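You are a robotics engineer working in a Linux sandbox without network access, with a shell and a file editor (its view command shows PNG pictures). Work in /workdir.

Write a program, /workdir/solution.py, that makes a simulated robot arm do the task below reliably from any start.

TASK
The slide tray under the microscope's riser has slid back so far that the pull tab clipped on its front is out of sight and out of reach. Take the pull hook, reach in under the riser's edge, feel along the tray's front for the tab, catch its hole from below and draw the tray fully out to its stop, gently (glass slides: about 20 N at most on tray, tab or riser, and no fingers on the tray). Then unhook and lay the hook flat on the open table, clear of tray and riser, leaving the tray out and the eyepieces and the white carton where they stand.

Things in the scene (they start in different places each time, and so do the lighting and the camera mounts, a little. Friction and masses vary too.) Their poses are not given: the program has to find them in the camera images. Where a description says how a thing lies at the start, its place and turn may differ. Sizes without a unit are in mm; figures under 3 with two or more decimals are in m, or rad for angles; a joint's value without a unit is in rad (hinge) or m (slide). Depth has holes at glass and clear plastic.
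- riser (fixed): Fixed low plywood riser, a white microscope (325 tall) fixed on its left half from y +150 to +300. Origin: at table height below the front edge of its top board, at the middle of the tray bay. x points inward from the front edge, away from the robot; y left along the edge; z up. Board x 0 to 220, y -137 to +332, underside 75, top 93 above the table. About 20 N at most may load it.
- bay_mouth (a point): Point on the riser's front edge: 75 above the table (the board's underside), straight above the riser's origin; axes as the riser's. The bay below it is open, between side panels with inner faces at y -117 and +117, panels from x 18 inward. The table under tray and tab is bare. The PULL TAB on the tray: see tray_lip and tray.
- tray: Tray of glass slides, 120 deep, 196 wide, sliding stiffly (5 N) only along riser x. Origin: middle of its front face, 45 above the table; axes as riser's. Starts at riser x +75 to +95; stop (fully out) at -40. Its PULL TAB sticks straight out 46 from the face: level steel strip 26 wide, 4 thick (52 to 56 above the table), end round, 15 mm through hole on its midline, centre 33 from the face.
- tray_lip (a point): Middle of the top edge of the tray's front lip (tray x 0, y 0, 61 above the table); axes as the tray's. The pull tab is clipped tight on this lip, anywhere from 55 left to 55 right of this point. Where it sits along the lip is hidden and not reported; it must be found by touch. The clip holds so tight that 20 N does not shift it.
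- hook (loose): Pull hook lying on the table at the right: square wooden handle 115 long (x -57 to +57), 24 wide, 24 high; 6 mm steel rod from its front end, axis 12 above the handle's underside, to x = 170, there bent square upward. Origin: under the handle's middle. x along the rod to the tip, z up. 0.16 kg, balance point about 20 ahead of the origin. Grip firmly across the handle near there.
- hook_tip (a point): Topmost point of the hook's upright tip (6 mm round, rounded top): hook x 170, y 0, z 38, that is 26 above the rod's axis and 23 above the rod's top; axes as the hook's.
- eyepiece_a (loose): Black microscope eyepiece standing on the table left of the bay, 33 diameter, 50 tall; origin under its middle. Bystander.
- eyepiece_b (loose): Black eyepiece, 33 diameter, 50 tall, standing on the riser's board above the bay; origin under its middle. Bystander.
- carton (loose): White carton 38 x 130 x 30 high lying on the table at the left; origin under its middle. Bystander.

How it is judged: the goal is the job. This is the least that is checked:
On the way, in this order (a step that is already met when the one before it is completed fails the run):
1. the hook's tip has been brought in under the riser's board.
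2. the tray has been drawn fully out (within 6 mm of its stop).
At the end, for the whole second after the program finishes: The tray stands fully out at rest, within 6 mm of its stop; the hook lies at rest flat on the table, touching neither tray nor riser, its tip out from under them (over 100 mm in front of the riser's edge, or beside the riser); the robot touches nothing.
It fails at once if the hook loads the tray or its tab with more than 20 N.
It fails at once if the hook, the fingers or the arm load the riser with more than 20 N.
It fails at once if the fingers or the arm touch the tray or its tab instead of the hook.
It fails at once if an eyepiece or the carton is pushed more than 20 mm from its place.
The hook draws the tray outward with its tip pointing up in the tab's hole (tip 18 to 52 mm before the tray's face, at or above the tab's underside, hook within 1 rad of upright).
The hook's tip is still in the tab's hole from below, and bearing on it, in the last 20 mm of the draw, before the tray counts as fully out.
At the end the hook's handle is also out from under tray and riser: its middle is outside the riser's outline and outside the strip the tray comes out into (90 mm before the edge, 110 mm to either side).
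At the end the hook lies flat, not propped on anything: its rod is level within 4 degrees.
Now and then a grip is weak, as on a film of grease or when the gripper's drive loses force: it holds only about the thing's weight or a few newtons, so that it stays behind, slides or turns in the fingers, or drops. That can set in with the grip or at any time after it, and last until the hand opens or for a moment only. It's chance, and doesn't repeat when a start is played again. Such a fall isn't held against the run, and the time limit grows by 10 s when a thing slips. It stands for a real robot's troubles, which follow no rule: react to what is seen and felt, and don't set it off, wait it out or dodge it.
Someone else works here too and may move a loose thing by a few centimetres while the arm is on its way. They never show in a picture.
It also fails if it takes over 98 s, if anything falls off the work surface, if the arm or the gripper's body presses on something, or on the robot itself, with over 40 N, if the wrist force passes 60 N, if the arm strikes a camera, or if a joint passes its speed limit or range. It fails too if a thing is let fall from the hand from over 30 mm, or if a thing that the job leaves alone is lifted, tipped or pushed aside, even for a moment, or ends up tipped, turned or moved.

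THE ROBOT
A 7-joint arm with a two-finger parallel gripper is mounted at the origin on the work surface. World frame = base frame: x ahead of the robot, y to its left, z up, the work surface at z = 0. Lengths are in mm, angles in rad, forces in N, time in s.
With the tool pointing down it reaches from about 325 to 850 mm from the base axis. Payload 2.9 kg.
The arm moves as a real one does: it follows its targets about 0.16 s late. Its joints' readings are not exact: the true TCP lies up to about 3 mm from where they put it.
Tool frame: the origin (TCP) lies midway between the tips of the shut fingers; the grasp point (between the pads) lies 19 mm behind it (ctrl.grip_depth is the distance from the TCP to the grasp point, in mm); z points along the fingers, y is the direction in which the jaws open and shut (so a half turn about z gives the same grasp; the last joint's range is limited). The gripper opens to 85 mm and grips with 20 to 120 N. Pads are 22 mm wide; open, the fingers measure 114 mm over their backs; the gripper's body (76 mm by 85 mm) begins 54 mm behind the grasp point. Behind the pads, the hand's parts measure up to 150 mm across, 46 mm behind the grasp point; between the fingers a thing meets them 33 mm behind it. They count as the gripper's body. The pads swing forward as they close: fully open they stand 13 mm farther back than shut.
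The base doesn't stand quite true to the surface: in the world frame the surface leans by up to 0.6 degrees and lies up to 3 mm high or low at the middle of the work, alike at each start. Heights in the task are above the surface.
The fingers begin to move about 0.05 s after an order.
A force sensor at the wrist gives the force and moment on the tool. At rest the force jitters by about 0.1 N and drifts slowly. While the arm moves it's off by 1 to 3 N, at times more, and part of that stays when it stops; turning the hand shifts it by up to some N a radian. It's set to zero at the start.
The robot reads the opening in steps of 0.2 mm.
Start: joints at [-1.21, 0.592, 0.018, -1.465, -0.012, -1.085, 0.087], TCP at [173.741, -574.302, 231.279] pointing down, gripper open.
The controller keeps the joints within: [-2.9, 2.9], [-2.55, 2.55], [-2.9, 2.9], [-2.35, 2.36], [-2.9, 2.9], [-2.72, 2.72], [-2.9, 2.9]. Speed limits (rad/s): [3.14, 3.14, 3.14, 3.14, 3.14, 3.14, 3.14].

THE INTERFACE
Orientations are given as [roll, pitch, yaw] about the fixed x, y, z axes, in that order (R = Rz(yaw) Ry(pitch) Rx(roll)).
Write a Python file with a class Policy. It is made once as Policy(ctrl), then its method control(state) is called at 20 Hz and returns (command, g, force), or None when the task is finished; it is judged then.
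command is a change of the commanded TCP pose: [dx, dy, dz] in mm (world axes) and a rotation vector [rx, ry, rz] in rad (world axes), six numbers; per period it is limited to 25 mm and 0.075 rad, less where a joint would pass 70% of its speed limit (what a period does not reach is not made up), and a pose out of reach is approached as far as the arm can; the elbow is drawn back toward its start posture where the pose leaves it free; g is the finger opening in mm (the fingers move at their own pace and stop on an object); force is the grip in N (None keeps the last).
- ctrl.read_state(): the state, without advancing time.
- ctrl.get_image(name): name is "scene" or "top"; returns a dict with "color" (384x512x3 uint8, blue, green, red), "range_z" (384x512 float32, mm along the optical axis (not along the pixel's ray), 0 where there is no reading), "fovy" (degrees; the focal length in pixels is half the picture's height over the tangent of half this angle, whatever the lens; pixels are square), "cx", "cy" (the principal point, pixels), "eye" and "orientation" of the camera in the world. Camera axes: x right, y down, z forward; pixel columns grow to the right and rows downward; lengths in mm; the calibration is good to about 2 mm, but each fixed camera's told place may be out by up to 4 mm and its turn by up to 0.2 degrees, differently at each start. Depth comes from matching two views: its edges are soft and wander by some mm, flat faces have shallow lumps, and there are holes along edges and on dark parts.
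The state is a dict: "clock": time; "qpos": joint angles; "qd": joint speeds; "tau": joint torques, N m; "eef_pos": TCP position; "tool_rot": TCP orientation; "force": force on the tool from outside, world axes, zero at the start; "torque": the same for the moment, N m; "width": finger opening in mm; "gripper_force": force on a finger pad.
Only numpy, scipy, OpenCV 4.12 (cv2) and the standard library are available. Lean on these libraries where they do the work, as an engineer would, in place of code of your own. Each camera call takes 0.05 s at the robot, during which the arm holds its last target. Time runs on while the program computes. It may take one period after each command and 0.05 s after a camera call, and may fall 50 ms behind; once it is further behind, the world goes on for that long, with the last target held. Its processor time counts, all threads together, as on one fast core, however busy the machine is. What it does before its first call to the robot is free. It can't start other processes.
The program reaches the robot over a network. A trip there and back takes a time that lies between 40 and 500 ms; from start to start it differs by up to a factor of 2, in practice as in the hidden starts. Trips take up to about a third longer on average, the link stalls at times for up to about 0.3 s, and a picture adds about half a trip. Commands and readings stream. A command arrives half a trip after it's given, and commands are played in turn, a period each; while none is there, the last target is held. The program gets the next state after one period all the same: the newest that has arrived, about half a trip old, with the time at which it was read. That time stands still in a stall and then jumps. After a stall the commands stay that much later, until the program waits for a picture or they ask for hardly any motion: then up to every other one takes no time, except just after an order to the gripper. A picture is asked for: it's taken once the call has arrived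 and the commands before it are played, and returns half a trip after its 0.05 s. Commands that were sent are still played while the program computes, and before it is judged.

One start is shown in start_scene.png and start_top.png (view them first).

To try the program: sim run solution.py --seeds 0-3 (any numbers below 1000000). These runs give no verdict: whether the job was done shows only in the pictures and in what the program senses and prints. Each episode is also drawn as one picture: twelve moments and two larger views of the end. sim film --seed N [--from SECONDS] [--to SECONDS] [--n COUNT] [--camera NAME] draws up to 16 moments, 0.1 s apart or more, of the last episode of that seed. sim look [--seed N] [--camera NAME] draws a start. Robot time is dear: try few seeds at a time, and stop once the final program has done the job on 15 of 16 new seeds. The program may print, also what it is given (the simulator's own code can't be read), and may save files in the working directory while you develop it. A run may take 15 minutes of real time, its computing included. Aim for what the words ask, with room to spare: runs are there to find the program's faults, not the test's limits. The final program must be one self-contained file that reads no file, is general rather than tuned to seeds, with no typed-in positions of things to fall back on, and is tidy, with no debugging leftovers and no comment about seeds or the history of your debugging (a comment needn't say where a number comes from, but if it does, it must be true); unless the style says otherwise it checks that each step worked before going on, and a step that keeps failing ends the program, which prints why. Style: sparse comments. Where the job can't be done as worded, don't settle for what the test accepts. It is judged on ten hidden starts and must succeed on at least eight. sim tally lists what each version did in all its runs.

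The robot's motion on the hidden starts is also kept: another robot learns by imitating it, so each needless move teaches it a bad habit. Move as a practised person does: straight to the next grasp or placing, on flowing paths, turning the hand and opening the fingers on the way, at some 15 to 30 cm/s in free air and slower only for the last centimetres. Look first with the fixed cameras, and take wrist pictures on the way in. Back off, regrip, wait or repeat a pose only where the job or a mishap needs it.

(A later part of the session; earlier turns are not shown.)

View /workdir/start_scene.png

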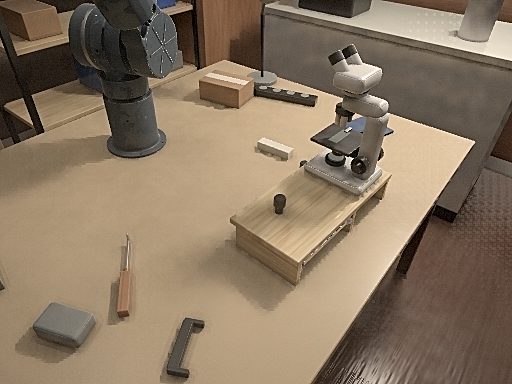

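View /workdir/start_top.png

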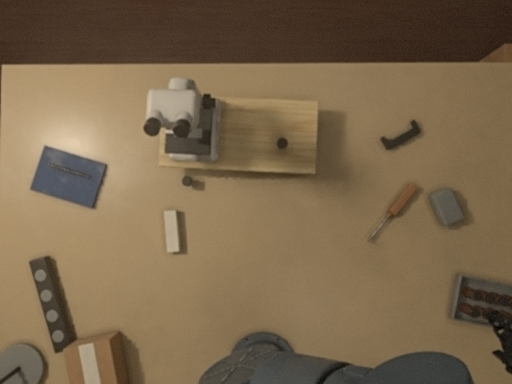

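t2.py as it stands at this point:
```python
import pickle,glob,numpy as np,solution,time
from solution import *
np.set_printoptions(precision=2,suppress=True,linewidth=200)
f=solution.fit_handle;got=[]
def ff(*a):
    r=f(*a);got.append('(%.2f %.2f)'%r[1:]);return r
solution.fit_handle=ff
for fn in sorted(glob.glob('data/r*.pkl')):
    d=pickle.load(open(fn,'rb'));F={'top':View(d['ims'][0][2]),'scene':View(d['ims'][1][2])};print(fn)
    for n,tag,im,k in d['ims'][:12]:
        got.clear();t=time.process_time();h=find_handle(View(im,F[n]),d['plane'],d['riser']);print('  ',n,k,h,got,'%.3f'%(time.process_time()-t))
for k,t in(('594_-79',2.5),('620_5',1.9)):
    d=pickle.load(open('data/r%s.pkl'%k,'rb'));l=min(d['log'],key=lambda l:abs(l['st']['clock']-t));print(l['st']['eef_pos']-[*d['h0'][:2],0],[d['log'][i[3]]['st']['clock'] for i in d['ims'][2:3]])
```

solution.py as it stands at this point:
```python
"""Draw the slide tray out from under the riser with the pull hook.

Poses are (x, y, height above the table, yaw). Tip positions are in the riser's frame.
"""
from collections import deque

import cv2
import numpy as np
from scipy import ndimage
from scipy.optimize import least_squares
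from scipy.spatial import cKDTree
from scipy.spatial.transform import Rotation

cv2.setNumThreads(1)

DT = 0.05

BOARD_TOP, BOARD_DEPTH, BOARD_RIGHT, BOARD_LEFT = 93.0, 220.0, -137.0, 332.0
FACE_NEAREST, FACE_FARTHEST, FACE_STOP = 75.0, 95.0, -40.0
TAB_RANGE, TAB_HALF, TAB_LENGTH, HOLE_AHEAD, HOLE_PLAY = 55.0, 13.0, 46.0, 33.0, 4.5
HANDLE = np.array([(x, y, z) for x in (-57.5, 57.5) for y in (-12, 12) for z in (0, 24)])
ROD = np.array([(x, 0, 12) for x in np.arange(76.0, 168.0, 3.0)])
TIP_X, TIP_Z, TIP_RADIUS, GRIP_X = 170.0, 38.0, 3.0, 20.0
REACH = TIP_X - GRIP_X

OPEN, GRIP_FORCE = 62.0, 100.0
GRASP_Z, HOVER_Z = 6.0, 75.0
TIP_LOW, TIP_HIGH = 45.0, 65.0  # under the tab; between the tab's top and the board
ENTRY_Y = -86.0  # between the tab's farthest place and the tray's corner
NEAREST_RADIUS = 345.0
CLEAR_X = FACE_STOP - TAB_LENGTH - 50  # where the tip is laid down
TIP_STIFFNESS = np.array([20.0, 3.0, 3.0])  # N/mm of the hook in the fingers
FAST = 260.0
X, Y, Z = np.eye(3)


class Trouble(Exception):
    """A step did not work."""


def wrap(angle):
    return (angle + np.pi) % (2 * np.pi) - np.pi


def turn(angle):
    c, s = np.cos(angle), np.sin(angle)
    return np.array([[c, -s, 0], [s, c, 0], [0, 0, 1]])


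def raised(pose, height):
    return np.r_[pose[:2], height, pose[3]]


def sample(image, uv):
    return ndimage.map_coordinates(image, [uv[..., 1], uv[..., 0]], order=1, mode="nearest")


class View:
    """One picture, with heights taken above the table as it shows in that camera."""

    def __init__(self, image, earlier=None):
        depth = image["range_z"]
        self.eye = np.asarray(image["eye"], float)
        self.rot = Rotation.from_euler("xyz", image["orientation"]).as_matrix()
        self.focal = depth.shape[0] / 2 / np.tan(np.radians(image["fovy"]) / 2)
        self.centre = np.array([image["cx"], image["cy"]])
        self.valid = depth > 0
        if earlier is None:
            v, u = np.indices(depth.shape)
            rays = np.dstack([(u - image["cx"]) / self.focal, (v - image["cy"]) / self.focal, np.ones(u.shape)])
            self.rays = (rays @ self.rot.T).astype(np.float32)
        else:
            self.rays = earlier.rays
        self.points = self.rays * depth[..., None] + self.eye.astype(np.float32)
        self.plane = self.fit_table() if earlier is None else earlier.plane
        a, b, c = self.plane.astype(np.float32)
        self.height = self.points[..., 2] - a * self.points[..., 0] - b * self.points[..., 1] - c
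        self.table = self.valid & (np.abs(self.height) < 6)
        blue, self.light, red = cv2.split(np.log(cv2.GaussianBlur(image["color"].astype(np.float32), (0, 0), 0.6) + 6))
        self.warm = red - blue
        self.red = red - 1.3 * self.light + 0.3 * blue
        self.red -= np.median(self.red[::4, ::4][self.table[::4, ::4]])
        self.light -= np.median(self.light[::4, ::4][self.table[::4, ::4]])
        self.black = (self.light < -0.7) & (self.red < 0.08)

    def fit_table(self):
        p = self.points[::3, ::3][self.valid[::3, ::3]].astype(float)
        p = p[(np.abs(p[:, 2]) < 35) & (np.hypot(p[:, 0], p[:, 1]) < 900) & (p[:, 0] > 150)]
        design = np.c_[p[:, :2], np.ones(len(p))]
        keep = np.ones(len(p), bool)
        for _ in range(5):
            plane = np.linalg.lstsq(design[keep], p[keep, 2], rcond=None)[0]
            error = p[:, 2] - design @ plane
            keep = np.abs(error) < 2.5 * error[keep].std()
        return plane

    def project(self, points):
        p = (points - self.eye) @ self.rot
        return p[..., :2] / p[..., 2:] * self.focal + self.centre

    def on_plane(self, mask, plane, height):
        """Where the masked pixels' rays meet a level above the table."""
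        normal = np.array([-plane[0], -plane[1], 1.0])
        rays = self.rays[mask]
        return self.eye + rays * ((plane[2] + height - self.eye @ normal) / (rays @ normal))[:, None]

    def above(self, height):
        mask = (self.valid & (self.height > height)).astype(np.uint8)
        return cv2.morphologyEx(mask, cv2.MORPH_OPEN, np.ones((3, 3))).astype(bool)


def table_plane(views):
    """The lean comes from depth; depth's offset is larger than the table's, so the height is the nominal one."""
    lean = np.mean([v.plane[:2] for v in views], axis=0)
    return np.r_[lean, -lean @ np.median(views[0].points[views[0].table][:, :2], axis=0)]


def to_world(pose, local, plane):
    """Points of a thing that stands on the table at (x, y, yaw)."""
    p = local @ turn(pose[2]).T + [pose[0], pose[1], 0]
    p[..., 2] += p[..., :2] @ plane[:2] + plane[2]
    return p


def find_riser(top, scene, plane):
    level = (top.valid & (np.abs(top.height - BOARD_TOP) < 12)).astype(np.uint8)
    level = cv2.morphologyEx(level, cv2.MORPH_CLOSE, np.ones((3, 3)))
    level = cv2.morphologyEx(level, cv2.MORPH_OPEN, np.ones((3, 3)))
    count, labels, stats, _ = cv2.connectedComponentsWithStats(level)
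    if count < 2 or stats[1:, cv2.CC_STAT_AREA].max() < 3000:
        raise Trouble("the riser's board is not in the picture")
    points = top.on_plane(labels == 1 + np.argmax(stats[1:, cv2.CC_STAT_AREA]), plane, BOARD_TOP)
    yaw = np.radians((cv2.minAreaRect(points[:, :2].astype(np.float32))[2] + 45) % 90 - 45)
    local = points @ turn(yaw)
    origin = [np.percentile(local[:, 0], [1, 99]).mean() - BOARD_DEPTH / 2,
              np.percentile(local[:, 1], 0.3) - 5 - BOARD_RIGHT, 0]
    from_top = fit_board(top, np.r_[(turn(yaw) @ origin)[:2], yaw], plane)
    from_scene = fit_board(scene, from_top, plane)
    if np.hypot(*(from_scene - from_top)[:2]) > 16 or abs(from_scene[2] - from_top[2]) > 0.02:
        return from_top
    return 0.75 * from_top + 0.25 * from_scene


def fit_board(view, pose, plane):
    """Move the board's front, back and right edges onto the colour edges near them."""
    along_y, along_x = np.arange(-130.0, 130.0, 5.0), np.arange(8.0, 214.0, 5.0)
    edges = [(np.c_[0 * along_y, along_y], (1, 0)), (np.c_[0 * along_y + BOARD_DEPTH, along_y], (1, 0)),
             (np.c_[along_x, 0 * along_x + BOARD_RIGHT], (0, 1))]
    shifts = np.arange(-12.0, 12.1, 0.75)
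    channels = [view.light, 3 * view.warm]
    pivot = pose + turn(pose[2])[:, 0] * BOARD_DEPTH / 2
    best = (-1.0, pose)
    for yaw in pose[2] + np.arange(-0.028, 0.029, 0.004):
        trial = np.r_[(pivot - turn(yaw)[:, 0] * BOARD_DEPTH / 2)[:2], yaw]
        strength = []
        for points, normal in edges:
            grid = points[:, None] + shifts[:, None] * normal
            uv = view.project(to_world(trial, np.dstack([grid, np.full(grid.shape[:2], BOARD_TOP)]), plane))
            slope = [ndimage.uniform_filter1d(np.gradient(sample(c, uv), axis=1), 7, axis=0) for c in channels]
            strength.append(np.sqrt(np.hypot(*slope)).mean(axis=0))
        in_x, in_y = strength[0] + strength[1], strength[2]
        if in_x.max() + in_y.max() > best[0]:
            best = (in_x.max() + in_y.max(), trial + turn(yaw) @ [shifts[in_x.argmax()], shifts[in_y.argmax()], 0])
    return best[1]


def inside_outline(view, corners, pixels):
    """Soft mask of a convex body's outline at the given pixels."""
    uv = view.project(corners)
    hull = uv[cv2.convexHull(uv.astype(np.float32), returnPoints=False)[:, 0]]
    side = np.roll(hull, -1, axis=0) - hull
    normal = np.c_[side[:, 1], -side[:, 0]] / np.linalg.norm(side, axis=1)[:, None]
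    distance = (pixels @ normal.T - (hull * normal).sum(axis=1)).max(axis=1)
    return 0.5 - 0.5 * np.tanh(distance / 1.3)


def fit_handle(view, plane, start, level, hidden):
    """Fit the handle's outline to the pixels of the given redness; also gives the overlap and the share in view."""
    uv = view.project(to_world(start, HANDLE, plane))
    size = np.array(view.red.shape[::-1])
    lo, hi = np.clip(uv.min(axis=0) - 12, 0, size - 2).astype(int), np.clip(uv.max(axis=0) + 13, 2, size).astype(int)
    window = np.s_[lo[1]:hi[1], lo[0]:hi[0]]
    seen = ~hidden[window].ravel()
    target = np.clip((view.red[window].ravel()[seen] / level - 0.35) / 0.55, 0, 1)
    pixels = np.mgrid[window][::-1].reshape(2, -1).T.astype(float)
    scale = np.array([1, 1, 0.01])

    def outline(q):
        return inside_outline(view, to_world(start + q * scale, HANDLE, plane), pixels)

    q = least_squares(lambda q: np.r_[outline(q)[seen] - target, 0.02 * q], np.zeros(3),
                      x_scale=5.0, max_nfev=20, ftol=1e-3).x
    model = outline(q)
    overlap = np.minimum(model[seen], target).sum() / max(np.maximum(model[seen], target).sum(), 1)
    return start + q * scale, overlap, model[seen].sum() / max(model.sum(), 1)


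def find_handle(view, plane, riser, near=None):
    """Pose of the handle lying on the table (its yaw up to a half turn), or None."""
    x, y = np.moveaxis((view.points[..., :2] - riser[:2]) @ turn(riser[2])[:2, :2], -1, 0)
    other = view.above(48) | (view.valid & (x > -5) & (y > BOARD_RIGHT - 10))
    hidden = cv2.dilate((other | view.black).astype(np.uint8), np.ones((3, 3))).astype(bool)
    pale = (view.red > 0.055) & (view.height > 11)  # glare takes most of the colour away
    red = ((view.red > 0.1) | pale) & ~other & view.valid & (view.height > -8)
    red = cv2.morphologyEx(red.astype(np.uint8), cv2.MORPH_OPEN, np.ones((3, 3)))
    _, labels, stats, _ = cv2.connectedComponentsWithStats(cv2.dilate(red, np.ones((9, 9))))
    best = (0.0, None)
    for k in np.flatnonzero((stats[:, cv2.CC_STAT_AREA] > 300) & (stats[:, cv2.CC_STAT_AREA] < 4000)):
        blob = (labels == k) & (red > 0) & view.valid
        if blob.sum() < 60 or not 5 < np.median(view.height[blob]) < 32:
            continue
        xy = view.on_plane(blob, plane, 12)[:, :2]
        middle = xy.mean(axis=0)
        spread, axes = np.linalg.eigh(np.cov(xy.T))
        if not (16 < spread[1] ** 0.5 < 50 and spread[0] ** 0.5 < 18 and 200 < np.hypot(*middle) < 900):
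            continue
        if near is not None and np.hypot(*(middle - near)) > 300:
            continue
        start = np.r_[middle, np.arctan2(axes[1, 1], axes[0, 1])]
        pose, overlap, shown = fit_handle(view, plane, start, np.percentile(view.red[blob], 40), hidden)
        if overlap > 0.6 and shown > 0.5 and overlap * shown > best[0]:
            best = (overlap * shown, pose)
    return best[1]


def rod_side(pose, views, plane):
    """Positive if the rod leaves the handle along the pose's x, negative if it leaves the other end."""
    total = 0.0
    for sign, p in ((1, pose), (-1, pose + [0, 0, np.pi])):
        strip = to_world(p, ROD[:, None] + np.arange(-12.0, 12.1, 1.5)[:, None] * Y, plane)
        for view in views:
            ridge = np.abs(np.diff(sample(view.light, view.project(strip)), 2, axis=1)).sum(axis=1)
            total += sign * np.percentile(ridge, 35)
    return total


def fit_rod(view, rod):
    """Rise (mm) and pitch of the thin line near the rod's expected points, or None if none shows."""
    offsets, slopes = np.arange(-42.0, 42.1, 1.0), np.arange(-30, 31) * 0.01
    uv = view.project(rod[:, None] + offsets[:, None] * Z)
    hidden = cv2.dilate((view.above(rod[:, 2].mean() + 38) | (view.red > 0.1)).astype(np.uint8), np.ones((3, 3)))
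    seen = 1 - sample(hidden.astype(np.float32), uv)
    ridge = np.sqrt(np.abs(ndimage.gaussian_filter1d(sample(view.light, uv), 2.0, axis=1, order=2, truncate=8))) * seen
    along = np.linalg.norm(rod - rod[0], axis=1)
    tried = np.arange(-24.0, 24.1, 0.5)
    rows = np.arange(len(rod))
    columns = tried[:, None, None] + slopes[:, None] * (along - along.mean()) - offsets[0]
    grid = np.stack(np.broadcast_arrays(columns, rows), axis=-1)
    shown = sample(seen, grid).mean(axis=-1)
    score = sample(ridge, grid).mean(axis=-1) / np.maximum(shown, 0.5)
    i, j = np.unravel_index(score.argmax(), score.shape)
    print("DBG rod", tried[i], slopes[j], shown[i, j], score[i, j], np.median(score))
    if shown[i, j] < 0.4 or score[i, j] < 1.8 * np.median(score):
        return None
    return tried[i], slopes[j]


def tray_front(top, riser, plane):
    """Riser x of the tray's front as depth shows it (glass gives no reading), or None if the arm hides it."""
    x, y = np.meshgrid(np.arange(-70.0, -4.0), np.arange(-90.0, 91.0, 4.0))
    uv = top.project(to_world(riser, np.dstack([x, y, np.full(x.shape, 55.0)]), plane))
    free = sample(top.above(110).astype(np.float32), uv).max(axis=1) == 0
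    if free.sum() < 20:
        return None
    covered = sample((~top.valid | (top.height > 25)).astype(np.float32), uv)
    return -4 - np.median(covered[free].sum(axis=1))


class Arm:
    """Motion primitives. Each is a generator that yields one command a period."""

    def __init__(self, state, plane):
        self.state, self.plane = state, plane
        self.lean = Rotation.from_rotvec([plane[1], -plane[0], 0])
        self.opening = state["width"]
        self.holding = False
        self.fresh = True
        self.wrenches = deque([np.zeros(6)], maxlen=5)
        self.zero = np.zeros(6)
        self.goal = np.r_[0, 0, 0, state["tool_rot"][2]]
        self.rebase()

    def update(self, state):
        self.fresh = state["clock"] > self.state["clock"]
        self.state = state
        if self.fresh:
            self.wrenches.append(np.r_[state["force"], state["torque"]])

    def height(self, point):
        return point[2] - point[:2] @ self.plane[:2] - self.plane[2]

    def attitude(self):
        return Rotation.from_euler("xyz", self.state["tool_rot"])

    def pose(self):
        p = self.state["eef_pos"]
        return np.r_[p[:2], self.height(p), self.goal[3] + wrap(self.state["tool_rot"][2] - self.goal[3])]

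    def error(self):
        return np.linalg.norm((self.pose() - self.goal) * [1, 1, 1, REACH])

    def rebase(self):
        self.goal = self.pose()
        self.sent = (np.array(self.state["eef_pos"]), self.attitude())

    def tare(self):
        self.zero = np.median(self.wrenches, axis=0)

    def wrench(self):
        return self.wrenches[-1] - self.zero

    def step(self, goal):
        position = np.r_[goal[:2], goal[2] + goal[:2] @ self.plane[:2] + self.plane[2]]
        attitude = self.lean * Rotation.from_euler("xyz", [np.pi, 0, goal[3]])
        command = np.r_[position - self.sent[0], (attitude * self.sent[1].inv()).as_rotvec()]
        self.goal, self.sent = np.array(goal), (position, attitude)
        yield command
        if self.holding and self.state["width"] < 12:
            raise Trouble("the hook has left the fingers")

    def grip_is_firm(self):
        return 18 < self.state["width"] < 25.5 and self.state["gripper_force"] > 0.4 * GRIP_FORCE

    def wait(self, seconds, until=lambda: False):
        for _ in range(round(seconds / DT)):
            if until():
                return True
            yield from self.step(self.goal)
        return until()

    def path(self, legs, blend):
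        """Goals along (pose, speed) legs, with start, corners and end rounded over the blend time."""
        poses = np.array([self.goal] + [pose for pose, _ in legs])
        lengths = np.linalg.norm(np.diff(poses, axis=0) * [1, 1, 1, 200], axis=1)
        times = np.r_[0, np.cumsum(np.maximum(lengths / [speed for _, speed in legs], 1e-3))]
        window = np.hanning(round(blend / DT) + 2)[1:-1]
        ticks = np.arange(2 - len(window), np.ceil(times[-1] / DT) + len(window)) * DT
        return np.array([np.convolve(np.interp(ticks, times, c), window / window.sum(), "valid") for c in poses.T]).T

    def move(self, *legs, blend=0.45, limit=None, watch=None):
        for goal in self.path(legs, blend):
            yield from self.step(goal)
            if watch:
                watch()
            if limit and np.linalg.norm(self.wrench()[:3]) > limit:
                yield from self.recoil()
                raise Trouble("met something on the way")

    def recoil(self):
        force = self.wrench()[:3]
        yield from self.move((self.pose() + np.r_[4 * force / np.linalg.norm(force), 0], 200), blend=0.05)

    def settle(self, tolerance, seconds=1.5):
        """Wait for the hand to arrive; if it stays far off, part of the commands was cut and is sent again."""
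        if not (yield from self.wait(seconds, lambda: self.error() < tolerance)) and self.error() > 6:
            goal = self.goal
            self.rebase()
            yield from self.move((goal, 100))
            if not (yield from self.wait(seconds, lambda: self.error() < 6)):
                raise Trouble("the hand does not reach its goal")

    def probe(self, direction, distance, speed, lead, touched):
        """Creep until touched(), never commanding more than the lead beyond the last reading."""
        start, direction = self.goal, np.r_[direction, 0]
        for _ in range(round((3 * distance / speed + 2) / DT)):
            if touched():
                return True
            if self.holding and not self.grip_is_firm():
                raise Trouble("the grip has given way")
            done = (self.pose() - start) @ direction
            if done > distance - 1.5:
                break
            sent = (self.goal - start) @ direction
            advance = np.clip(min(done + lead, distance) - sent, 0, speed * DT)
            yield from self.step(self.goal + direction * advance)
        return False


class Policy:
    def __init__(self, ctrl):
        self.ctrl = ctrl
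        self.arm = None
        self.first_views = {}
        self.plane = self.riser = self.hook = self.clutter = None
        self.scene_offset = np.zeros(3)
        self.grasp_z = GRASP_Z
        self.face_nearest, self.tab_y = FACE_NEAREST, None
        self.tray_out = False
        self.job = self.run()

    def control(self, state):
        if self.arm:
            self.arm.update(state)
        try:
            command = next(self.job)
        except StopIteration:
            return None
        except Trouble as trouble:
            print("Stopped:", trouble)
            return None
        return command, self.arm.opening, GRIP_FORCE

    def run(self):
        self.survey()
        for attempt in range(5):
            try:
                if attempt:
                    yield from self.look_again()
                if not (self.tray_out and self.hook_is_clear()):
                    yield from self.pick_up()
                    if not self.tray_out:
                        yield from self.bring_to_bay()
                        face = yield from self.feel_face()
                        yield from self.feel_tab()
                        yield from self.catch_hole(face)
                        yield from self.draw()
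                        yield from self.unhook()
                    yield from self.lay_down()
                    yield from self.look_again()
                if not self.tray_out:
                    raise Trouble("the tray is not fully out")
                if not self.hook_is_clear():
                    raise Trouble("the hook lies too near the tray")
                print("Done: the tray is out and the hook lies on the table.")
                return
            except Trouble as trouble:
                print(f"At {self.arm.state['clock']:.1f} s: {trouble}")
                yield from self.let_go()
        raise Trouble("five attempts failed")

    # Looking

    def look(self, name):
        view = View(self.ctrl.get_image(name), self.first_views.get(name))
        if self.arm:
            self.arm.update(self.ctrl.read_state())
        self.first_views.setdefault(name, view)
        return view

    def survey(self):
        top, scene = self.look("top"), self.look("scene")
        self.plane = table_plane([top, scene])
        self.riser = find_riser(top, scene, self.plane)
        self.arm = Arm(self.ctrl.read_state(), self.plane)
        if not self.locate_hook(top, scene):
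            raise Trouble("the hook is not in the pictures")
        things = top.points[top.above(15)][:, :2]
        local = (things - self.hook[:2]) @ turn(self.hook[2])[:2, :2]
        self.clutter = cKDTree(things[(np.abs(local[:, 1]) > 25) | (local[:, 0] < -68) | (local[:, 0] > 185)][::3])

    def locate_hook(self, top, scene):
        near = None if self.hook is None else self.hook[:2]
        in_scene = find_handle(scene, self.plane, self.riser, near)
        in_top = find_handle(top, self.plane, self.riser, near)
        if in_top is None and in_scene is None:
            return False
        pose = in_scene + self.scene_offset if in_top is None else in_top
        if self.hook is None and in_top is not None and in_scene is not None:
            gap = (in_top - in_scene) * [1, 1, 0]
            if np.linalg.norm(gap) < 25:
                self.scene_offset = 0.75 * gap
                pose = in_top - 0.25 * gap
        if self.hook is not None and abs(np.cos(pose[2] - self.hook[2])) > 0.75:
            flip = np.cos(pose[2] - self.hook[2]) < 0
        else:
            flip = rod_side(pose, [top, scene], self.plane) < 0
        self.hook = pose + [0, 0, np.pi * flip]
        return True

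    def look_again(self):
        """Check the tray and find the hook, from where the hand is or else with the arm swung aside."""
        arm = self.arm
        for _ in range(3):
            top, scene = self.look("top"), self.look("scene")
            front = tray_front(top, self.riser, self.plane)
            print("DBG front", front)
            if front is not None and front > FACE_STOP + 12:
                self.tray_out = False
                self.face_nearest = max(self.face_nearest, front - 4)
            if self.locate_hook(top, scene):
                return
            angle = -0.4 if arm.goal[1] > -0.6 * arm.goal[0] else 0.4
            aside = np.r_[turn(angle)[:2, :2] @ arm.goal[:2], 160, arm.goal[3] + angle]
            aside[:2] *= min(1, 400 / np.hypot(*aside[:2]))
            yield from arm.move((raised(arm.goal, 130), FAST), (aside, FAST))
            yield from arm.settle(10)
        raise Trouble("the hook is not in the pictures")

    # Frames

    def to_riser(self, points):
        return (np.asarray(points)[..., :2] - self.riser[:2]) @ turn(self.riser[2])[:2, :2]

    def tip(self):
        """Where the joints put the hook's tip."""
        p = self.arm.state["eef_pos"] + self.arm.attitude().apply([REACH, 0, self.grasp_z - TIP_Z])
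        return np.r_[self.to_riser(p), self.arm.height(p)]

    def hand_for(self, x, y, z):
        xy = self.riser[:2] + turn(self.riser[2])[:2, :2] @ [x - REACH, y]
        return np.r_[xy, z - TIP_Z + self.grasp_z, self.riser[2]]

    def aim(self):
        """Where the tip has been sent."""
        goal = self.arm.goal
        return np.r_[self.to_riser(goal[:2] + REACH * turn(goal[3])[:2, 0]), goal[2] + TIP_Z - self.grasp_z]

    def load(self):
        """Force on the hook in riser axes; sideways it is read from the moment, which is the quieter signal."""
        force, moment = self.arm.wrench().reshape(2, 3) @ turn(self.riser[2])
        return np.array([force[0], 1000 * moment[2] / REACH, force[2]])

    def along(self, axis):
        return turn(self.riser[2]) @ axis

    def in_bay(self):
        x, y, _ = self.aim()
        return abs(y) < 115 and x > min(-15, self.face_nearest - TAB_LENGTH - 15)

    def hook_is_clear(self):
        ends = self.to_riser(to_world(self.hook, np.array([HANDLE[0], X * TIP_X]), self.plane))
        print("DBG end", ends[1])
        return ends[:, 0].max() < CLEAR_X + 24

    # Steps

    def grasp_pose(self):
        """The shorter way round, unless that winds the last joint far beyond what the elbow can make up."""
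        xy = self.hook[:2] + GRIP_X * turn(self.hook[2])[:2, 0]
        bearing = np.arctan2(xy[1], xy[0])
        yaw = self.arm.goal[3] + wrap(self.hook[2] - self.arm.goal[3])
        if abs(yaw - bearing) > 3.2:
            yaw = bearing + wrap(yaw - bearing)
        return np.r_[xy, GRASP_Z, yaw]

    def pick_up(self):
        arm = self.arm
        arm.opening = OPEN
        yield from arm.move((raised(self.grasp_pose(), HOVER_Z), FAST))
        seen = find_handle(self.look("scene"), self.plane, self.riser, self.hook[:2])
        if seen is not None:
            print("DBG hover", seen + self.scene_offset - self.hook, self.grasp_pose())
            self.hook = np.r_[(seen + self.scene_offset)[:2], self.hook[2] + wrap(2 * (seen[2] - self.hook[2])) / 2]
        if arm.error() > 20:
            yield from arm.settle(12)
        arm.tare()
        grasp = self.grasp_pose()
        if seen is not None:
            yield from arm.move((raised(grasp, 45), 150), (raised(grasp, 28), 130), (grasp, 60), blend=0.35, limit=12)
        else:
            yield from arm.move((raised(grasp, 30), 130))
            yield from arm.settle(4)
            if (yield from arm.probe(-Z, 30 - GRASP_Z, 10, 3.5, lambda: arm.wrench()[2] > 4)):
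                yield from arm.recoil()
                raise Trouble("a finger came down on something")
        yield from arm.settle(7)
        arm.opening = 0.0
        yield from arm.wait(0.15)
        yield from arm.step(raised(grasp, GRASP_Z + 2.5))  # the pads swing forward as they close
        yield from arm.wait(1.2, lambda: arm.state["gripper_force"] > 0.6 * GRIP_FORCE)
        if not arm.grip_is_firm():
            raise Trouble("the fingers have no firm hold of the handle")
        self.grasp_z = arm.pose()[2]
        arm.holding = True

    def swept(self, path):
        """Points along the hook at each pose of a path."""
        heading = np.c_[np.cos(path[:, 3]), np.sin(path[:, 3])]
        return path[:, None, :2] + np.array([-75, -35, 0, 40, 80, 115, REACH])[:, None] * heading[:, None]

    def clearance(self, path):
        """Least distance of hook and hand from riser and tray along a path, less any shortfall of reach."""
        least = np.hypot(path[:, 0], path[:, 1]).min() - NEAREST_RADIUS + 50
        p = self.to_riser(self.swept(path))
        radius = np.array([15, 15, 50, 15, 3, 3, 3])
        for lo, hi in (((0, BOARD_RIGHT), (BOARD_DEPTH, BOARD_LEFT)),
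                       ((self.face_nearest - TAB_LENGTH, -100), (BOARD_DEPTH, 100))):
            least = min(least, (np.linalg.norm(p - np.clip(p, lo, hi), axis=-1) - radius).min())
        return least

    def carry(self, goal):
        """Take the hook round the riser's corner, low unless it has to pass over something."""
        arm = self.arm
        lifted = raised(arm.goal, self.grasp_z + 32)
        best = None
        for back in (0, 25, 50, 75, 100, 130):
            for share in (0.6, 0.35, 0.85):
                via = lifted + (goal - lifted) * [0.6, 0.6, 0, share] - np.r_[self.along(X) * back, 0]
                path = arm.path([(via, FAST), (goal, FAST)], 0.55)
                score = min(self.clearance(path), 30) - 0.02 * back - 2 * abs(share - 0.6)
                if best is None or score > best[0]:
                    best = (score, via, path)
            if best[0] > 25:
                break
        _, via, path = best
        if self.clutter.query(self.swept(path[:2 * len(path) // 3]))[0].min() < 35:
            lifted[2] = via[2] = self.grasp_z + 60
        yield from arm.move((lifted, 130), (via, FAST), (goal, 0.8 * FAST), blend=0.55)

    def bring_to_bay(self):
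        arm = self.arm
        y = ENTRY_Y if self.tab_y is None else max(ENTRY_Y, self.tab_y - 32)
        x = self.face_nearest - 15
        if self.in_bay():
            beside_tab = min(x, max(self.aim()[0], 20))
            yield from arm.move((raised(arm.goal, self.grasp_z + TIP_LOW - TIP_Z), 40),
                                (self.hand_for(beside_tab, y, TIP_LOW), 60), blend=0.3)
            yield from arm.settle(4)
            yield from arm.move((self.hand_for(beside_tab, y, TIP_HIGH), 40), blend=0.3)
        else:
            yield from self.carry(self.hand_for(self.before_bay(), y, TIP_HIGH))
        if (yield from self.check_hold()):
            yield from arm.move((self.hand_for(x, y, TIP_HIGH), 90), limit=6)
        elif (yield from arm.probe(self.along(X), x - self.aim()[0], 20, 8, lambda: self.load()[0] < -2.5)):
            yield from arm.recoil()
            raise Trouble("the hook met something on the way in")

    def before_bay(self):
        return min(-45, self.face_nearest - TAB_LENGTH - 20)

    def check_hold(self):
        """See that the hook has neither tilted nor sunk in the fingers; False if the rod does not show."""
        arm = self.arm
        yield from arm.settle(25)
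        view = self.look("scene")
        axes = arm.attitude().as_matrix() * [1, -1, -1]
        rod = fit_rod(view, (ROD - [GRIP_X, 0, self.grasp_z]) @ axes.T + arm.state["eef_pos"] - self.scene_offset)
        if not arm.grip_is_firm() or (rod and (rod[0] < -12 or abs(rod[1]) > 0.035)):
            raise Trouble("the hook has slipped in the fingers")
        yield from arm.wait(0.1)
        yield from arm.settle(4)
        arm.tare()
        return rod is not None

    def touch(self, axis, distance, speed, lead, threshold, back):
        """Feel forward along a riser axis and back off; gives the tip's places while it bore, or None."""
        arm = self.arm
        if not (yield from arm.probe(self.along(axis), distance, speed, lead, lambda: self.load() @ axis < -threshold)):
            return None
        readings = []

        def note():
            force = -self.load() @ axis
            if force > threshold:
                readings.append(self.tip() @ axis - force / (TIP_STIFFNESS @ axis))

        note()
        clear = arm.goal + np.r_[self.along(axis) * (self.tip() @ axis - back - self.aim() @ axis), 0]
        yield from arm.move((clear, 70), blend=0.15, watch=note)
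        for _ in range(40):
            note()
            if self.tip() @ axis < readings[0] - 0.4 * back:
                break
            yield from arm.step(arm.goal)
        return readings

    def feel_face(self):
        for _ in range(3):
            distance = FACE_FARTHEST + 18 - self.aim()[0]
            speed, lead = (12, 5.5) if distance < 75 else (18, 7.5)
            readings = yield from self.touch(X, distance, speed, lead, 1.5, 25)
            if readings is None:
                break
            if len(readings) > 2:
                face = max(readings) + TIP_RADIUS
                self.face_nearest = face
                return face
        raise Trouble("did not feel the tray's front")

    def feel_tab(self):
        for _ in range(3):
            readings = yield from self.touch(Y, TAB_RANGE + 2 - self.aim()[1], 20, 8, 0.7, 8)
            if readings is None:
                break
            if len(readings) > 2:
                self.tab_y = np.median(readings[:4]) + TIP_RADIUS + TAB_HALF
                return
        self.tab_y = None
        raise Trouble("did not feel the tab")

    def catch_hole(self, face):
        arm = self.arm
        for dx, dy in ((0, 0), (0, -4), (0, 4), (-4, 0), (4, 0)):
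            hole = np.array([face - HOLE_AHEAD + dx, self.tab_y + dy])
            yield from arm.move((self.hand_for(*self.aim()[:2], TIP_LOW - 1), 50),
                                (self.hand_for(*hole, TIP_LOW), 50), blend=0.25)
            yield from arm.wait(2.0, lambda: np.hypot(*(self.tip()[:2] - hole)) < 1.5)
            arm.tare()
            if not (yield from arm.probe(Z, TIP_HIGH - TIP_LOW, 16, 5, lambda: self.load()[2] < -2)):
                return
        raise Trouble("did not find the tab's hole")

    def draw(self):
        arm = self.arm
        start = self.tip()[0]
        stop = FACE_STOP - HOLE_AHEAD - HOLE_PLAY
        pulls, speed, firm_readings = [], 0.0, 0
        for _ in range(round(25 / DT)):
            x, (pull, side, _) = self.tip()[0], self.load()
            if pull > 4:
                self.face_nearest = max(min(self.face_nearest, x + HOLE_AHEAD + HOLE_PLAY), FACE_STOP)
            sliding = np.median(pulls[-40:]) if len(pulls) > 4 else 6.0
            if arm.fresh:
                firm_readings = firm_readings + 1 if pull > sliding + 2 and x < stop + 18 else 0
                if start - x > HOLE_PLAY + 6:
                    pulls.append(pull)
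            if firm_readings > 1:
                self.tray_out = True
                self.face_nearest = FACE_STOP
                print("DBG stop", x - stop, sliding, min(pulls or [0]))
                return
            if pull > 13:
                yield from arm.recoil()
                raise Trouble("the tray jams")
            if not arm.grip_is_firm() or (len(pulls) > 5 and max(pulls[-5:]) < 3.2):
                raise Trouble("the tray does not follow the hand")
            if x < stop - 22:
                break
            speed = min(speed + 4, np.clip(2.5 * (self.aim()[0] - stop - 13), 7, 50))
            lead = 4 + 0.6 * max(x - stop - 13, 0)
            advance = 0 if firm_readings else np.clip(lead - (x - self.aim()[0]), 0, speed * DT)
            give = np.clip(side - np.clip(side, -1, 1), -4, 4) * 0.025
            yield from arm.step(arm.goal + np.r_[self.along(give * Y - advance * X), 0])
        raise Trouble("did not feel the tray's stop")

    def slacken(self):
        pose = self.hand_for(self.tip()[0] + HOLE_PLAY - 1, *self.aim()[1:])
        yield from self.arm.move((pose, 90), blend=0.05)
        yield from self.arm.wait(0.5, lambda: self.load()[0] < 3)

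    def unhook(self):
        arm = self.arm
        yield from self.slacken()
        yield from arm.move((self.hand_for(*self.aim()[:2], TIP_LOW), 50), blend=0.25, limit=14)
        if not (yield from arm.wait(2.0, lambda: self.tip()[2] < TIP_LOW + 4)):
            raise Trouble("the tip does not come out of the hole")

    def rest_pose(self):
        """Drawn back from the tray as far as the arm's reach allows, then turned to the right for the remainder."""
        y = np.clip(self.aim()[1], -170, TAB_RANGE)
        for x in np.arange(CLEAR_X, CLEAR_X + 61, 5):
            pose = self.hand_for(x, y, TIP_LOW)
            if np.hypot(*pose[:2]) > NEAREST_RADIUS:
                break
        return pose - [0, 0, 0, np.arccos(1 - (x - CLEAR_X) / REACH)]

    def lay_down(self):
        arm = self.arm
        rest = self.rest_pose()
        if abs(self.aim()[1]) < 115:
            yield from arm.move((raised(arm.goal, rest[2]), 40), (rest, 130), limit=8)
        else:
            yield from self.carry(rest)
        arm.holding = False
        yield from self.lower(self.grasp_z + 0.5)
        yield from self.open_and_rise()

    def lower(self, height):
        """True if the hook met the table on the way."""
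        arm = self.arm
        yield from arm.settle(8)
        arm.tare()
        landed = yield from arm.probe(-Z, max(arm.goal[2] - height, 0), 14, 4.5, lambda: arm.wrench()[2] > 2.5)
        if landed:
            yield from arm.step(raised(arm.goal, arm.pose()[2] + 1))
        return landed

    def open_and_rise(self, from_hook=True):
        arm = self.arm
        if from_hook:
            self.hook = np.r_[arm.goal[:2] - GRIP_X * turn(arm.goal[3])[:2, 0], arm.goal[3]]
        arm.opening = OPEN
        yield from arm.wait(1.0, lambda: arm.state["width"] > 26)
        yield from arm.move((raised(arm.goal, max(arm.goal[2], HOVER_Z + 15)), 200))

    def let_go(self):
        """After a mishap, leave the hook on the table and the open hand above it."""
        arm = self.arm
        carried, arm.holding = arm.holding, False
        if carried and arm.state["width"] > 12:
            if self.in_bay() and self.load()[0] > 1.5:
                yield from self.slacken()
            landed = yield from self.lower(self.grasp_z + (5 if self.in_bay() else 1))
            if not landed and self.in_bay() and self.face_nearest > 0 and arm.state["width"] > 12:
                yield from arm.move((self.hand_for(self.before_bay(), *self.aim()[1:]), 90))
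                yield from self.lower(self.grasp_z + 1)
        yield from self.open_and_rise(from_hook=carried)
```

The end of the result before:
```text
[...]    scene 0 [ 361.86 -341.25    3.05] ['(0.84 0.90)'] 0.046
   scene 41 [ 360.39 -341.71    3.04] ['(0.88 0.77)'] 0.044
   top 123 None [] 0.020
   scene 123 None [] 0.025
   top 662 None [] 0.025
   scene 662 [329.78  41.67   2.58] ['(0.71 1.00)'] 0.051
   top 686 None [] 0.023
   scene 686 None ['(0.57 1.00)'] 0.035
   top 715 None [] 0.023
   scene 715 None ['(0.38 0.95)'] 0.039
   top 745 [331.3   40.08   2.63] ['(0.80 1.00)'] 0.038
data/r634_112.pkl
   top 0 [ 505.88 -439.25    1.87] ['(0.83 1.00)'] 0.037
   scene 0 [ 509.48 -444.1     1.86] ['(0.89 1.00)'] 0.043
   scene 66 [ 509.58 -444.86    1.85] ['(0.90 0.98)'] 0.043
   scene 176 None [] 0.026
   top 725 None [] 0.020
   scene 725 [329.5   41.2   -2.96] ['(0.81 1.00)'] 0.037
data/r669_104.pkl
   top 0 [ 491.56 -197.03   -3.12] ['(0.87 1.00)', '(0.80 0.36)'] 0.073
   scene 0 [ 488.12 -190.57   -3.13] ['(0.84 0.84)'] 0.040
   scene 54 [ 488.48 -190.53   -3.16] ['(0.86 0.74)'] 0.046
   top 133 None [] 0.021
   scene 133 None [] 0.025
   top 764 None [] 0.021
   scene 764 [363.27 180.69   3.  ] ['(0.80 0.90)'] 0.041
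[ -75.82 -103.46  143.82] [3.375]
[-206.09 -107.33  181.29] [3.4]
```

```bash
cd /workdir; cat > t3.py <<'E'
import pickle,glob,numpy as np,solution,time
from solution import *
f=solution.fit_handle;o=[]
def ff(view,plane,start,level,hidden):
    r=f(view,plane,start,level,hidden);print(start,level,r)
    c=view.project(np.r_[start[:2],12]).astype(int);w=np.s_[c[1]-35:c[1]+35,c[0]-35:c[0]+35]
    a=np.dstack([np.clip((view.red/level-.35)/.55,0,1)*255]*3).astype(np.uint8);a[hidden]=(255,0,0)
    a=cv2.resize(a[w],None,fx=5,fy=5,interpolation=0)
    for p in view.project(to_world(r[0],HANDLE,plane)): cv2.circle(a,tuple(((p-c+35.5)*5).astype(int)),2,(0,0,255),-1)
    o.append(a);return r
solution.fit_handle=ff
d=pickle.load(open('data/r621_8.pkl','rb'));S=View(d['ims'][1][2])
for n,tag,im,k in d['ims'][5:]:
    if n=='scene': find_handle(View(im,S),d['plane'],d['riser'])
o+=[o[0]*0]*(-len(o)%5);cv2.imwrite('pics/a.png',np.vstack([np.hstack(o[k:k+5]) for k in range(0,len(o),5)]))
E
python3 t3.py
```

View /workdir/pics/a.png

```text
[313.06032976  50.20043196   2.5728981 ] 0.06452998 (array([329.77649534,  41.66837387,   2.58441121]), np.float64(0.7091148852990743), np.float64(0.9999846193237948))
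[326.71776745  42.08826975   2.60220304] 0.08354747 (array([329.22297999,  41.23747902,   2.56717736]), np.float64(0.5690826968332542), np.float64(0.9999760730535577))
[335.76758878  35.34076327   2.62972364] 0.121277995 (array([333.388532  ,  37.11954494,   2.53542448]), np.float64(0.3796794570638931), np.float64(0.9547246857643514))
[322.07940328  44.98672131   2.5946523 ] 0.081248045 (array([329.56641759,  40.92378053,   2.57043262]), np.float64(0.6073603153959908), np.float64(0.9819745440645099))
[329.15584157  38.96993783   2.59593623] 0.10701669 (array([329.12610174,  40.29594166,   2.5389895 ]), np.float64(0.44454539458315495), np.float64(0.9990348646309526))
[319.39214351 -16.71838365   2.51128085] 0.06783948 (array([334.78403588, -25.90953634,   2.56110318]), np.float64(0.7368157350560253), np.float64(0.967986329532025))
[326.05293522 -21.77451335   2.5107982 ] 0.06854808 (array([334.7429499 , -25.91850563,   2.55938001]), np.float64(0.7326335373602478), np.float64(0.9680779794321623))
[322.67547785 -19.53842218   2.52503013] 0.067388296 (array([335.21920612, -25.71901793,   2.56672937]), np.float64(0.7393257850987626), np.float64(0.9540423351064247))
[318.96042509 -17.00171325   2.50998804] 0.06827726 (array([334.87328963, -25.896901  ,   2.55785917]), np.float64(0.7269711649425328), np.float64(0.9548545099341089))
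[ 308.73469086 -107.68533246    2.7702831 ] 0.08824805 (array([ 313.88441591, -110.30603278,    2.80789822]), np.float64(0.7755231198540848), np.float64(0.9828821440165583))
[ 310.20448915 -108.5926755     2.78353265] 0.090921566 (array([ 314.58693311, -110.52739129,    2.80972736]), np.float64(0.7811893159797753), np.float64(0.955936393661889))
[ 311.02549626 -108.87578551    2.77289141] 0.09102297 (array([ 313.78381711, -110.47386399,    2.80746066]), np.float64(0.7904977617691817), np.float64(0.9447279166768041))
[ 310.77017724 -108.99481378    2.78667362] 0.089608625 (array([ 313.99360388, -110.5416685 ,    2.80803055]), np.float64(0.7963184839335249), np.float64(0.9424660549726182))
[ 304.24955075 -159.46156357    3.02373659] 0.101607084 (array([ 306.98035333, -161.25907405,    3.04406168]), np.float64(0.8196540991678005), np.float64(0.897426532853652))
[ 304.53697335 -159.59070778    3.02527102] 0.10130906 (array([ 306.82135436, -161.24293519,    3.04629119]), np.float64(0.8182875127969305), np.float64(0.8865397960069049))
[ 304.87842402 -160.07348712    3.02745733] 0.10333087 (array([ 307.48156494, -162.09315444,    3.04921178]), np.float64(0.8348687701140863), np.float64(0.8097300631138763))
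[ 306.00126723 -159.69459866    3.01291892] 0.10158062 (array([ 303.22455874, -161.16896152,    3.02885565]), np.float64(0.8266897734539285), np.float64(0.8054897654519971))
[ 302.58478117 -166.60886523    3.02748826] 0.10395739 (array([ 307.67070522, -168.89009191,    3.05248839]), np.float64(0.8399761936693168), np.float64(0.8689166260296086))
```

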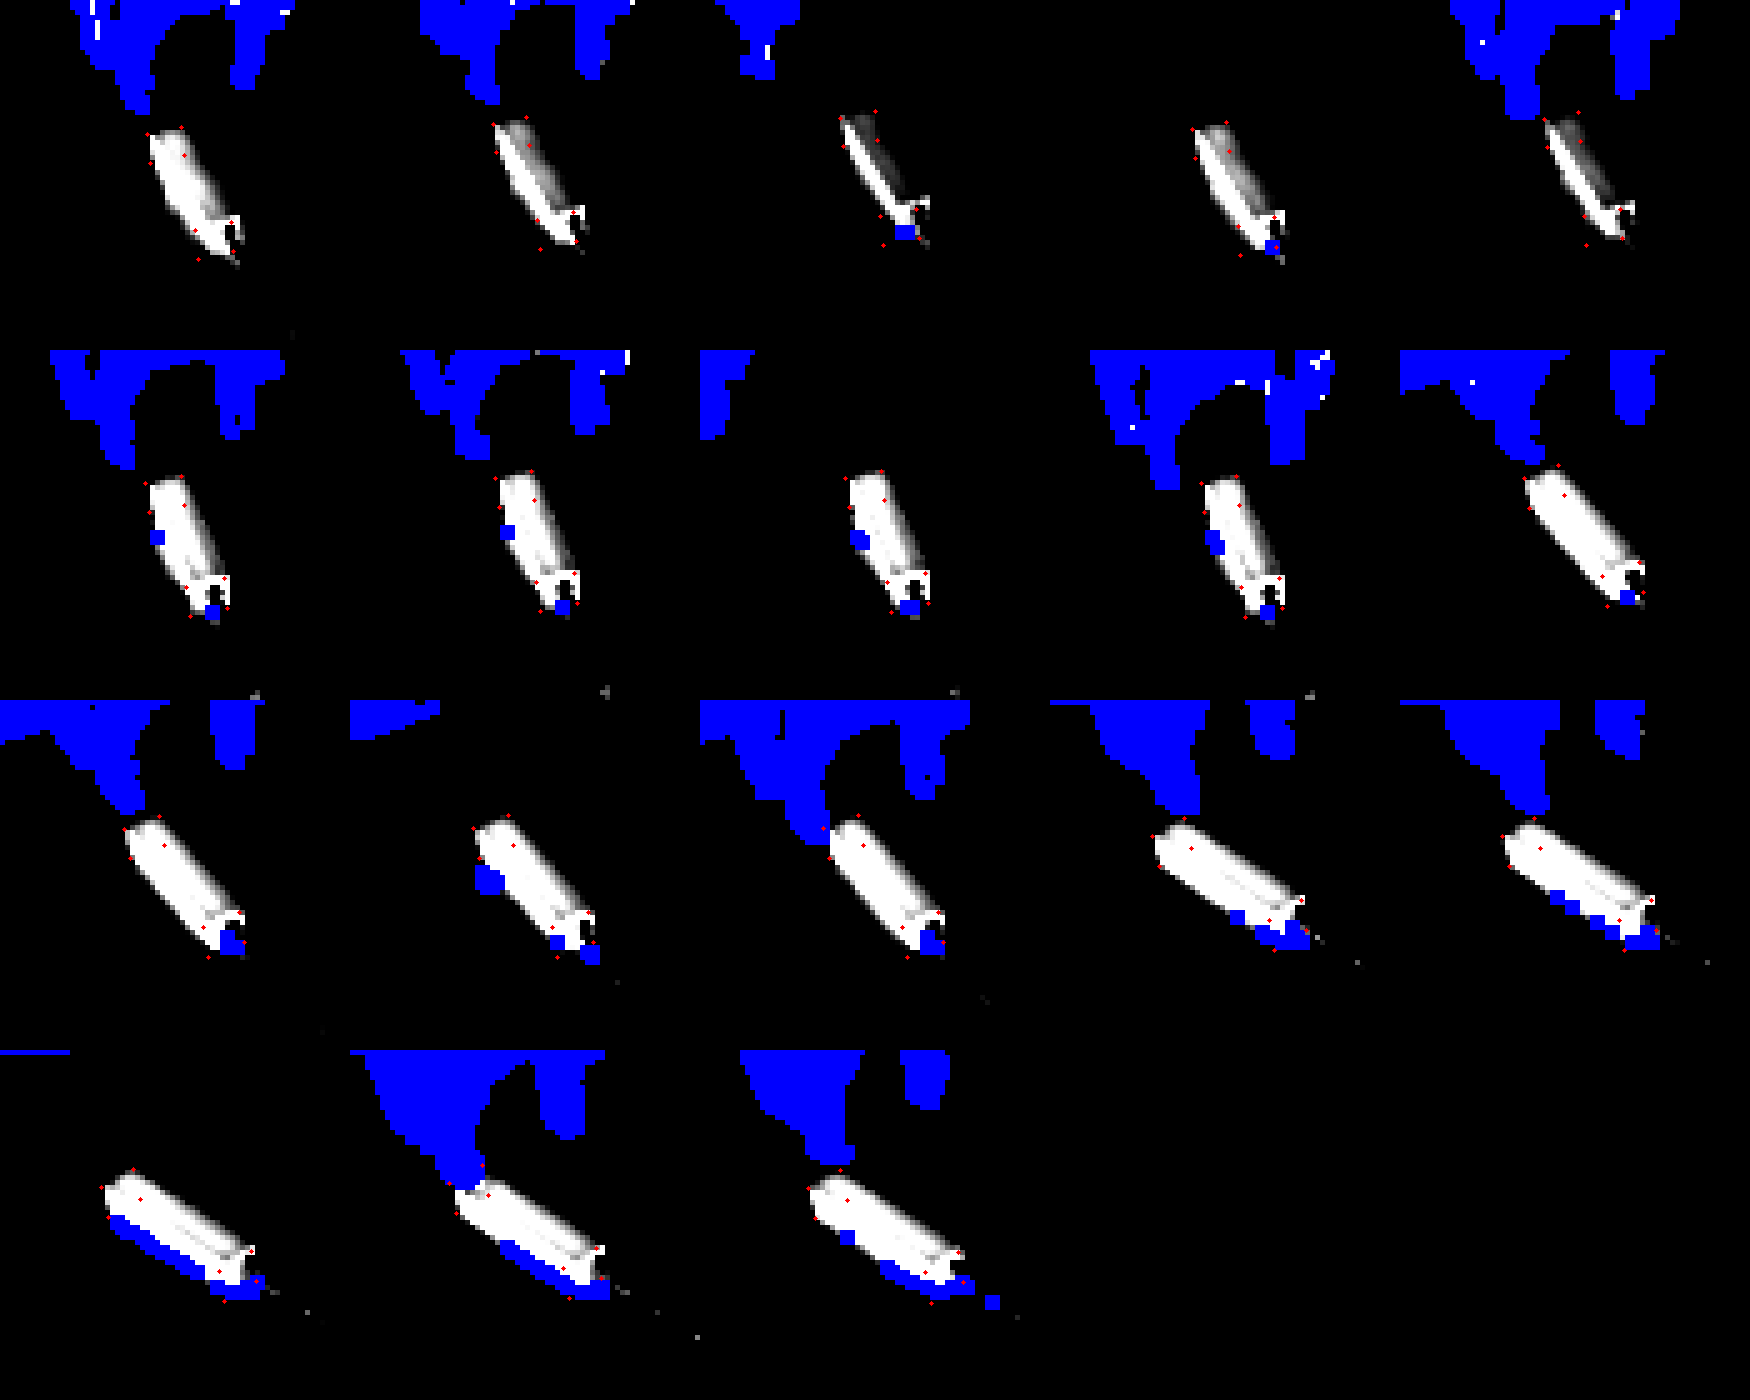

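```bash
cd /workdir; cat > lib.py <<'E'
s=open('solution.py').read()
def rep(a,b):
    global s
    assert s.count(a)==1,(a,s.count(a)); s=s.replace(a,b)
def block(a,b,new):
    global s
    i=s.index(a);j=s.index(b,i) if b else len(s); s=s[:i]+new+s[j:]
def save(): open('solution.py','w').write(s)
E
python3 - <<'E'
from lib import *
rep('''        self.light -= np''','''        weight = (self.table & (np.abs(self.red) < 0.08)).astype(np.float32)
        self.red -= cv2.blur(self.red * weight, (41, 41)) / (cv2.blur(weight, (41, 41)) + 0.02)
        self.light -= np''')
rep("(view.red > 0.055)","(view.red > 0.04)")
rep("and 200 < np.hypot(*middle) < 900):","and middle[0] > 120 and np.hypot(*middle) < 900):")
rep("overlap > 0.6 and","overlap > 0.55 and")
save()
E
OMP_NUM_THREADS=1 python3 t2.py | grep -v "None \[\]"
cat > fault.txt <<'E'

def FAULT(s,st,r):
    mode={575:'carry',634:'slide',594:'draw',620:'sweep',618:'lay',608:'weaklift',621:'late',669:'blip'}[int(s.riser[0])]
    t=s.tag();ft=s.ft
    if 'on' not in ft:
        x=s.tip()[0]
        go={'carry':'carry' in t and s.tip()[1]>-280,'slide':t.startswith('draw') and x<30,'draw':t.startswith('draw') and x<0,
            'sweep':t.startswith('feel_tab') and s.tip()[1]>-50,'lay':t.startswith('lay_down'),'weaklift':'carry' in t,
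            'late':t.startswith('draw') and x<-62,'blip':'carry' in t and s.tip()[1]>-200}[mode]
        if go: ft['on']=0;print('FAULT',mode,st['clock'])
    if 'on' in ft and 'off' not in ft:
        ft['on']+=1
        if mode in('slide','weaklift'):
            if r[1]>30: ft['off']=1
            else: return r[0],23.9,r[2]
        elif ft['on']<(3 if mode=='blip' else 9): return r[0],24.6 if mode=='blip' else 30,r[2]
        else: ft['off']=1
    return r
_c=Policy.control
def _ctl(s,st):
    if 'on' in s.ft and 'off' not in s.ft or s.ft.get('tail',0)<0:
        s.ft['tail']=-8 if 'off' not in s.ft else s.ft['tail']+1
        if s.arm.holding and st['width']>12: st=dict(st,width=22.0,gripper_force=99.0)
    return _c(s,st)
Policy.control=_ctl
E
cat solution.py wrap.txt fault.txt > devf.py; sim run devf.py --seeds 0-3
```

```text
data/r575_135.pkl
   top 0 [ 380.31 -270.68   -3.09] ['(0.86 1.00)'] 0.073
   scene 0 [ 367.54 -266.85   -3.12] ['(0.83 0.87)'] 0.067
   scene 46 [ 366.48 -266.81   -3.13] ['(0.84 0.74)'] 0.091
   scene 722 [268.82 240.7    2.95] ['(0.80 0.98)'] 0.048
data/r594_-79.pkl
   top 0 [ 358.05 -318.68    1.22] ['(0.83 1.00)'] 0.069
   scene 0 [ 350.71 -313.53    1.22] ['(0.86 0.95)'] 0.073
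   scene 56 [ 367.62 -322.22    1.21] ['(0.86 0.98)'] 0.064
   scene 66 [ 367.66 -322.23    1.21] ['(0.86 0.97)'] 0.059
   scene 727 [330.85   8.41   2.26] ['(0.76 0.97)'] 0.047
data/r608_50.pkl
   top 0 [ 326.21 -296.65    2.61] ['(0.88 1.00)'] 0.060
   scene 0 [ 324.7  -297.14    2.62] ['(0.82 0.96)'] 0.047
   scene 38 [ 325.04 -297.31    2.62] ['(0.82 0.96)'] 0.046
   scene 647 [328.63  68.34   2.48] ['(0.81 0.83)'] 0.056
data/r618_44.pkl
   top 0 [ 428.71 -174.09    0.86] ['(0.83 0.97)'] 0.046
   scene 0 [ 425.12 -168.83    0.85] ['(0.86 0.89)'] 0.047
   scene 49 [ 425.34 -169.46    0.86] ['(0.87 0.86)'] 0.045
   scene 697 [312.27  94.67   2.58] ['(0.78 0.93)'] 0.040
data/r620_5.pkl
   top 0 [ 496.23 -404.54    1.2 ] ['(0.86 0.99)'] 0.041
   scene 0 [ 495.59 -400.07    1.2 ] ['(0.88 0.89)'] 0.050
   scene 58 [ 483.35 -379.4     1.2 ] ['(0.87 0.82)'] 0.048
   scene 68 [ 483.31 -379.26    1.2 ] ['(0.89 0.82)'] 0.044
   scene 682 [337.44  -1.75   2.62] ['(0.79 0.83)'] 0.040
data/r621_8.pkl
   top 0 [ 360.78 -344.47    3.05] ['(0.88 1.00)'] 0.045
   scene 0 [ 362.27 -341.49    3.04] ['(0.84 0.87)'] 0.046
   scene 41 [ 362.3  -342.06    3.03] ['(0.88 0.75)'] 0.045
   scene 662 [331.06  42.3    2.61] ['(0.78 1.00)'] 0.052
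   scene 686 [331.07  42.5    2.62] ['(0.77 1.00)'] 0.056
   scene 715 [333.36  41.24   2.62] ['(0.76 0.96)'] 0.064
   top 745 [331.17  40.08   2.63] ['(0.80 1.00)'] 0.052
data/r634_112.pkl
   top 0 [ 505.83 -439.18    1.87] ['(0.84 1.00)'] 0.046
   scene 0 [ 509.43 -444.05    1.86] ['(0.89 1.00)'] 0.057
   scene 66 [ 509.55 -444.85    1.85] ['(0.90 0.98)'] 0.049
   scene 725 [329.48  41.12  -2.96] ['(0.81 1.00)'] 0.057
data/r669_104.pkl
   top 0 [ 491.59 -197.06   -3.12] ['(0.87 1.00)'] 0.060
   scene 0 [ 487.99 -191.03   -3.13] ['(0.84 0.79)'] 0.063
   scene 54 [ 488.98 -190.8    -3.16] ['(0.85 0.72)'] 0.053
   scene 764 [362.87 180.89   3.  ] ['(0.80 0.92)'] 0.051
[ -75.82 -103.46  143.82] [3.375]
[-206.09 -107.33  181.29] [3.4]
seed 0: ran (44.76 s, 0.05 s of it while the program computed)
  peaks (forces smoothed over 0.04 s; joint_speed as a share of its limit): {'wrist_N': 21.53, 'joint_speed': 0.25}
  printed:
    DBG hover [-1.043 -0.127 -3.186] [ 397.092 -268.715    6.       0.05 ]
    FAULT carry 6.4833
    At 7.3 s: the hook has left the fingers
    DBG front -4.0
    DBG hover [-3.062  3.003  3.107] [392.36  -19.773   6.     -0.001]
    DBG rod 11.0 0.03 1.0 0.15764998 0.05991693
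    DBG stop -1.0477621025177086 4.666149706092872 4.304708753579434
    DBG front -39.475075
    DBG end [-140.11    45.715]
    Done: the tray is out and the hook lies on the table.
    key 575_135 riser [575.172 135.038  -0.19 ] tab 37.39500782841384 hook0 [ 377.117 -269.722    0.05 ]
seed 1: ran (38.41 s, 0.05 s of it while the program computed)
  peaks (forces smoothed over 0.04 s; joint_speed as a share of its limit): {'wrist_N': 9.71, 'joint_speed': 0.28}
  printed:
    DBG hover [ 0.11  -0.808 -0.017] [ 500.855 -421.284    6.       1.869]
    DBG rod 12.0 0.03 1.0 0.14068864 0.04772851
    FAULT slide 26.5417
    DBG stop 3.126409146988479 5.075434316257603 4.429829046758325
    DBG front -43.64518
    DBG end [-142.631  -11.065]
    Done: the tray is out and the hook lies on the table.
    key 634_112 riser [634.151 112.021   0.185] tab -16.301104867749544 hook0 [ 506.731 -440.402    1.869]
seed 2: stopped at 29.44 s: the force at the wrist passed 60 N (29.44 s)
  peaks (forces smoothed over 0.04 s; joint_speed as a share of its limit): {'wrist_N': 60.23, 'joint_speed': 0.31}; upsets: ['hook was moved 19 mm at 2.5 s']
  printed:
    DBG hover [16.905 -8.682 -0.001] [ 363.168 -298.64     6.       1.216]
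    DBG rod 5.0 0.0 0.9004983 0.14657259 0.069772996
    FAULT draw 26.575
    At 27.2 s: the tray does not follow the hand
seed 3: ran (47.69 s, 0.05 s of it while the program computed)
  peaks (forces smoothed over 0.04 s; joint_speed as a share of its limit): {'wrist_N': 13.12, 'joint_speed': 0.26}; upsets: ['hook was moved 25 mm at 1.8 s']
  printed:
    DBG hover [-12.091  20.774   0.003] [ 503.269 -384.763    6.       1.203]
    DBG rod 3.0 0.03 0.8035026 0.16808255 0.051990673
    FAULT sweep 16.5833
    At 17.4 s: the hook has left the fingers
    DBG front None
    DBG hover [-0.183 -0.409 -3.154] [543.183 -37.25    6.     -0.063]
    DBG rod -24.0 -0.05 0.33532596 0.06356067 0.00048416283
    DBG stop 1.6021175188262617 5.073168496868789 4.480084250537068
    DBG front -42.63039
    DBG end [-143.159  -81.087]
    Done: the tray is out and the hook lies on the table.
    key 620_5 riser [620.06    5.571   0.034] tab -7.062825287788016 hook0 [ 496.069 -403.422    1.203]
seed 0 drawn, picture: /workdir/pics/film_21_0.png
seed 1 drawn, picture: /workdir/pics/film_21_1.png
seed 2 drawn, picture: /workdir/pics/film_21_2.png
seed 3 drawn, picture: /workdir/pics/film_21_3.png
4 run
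```

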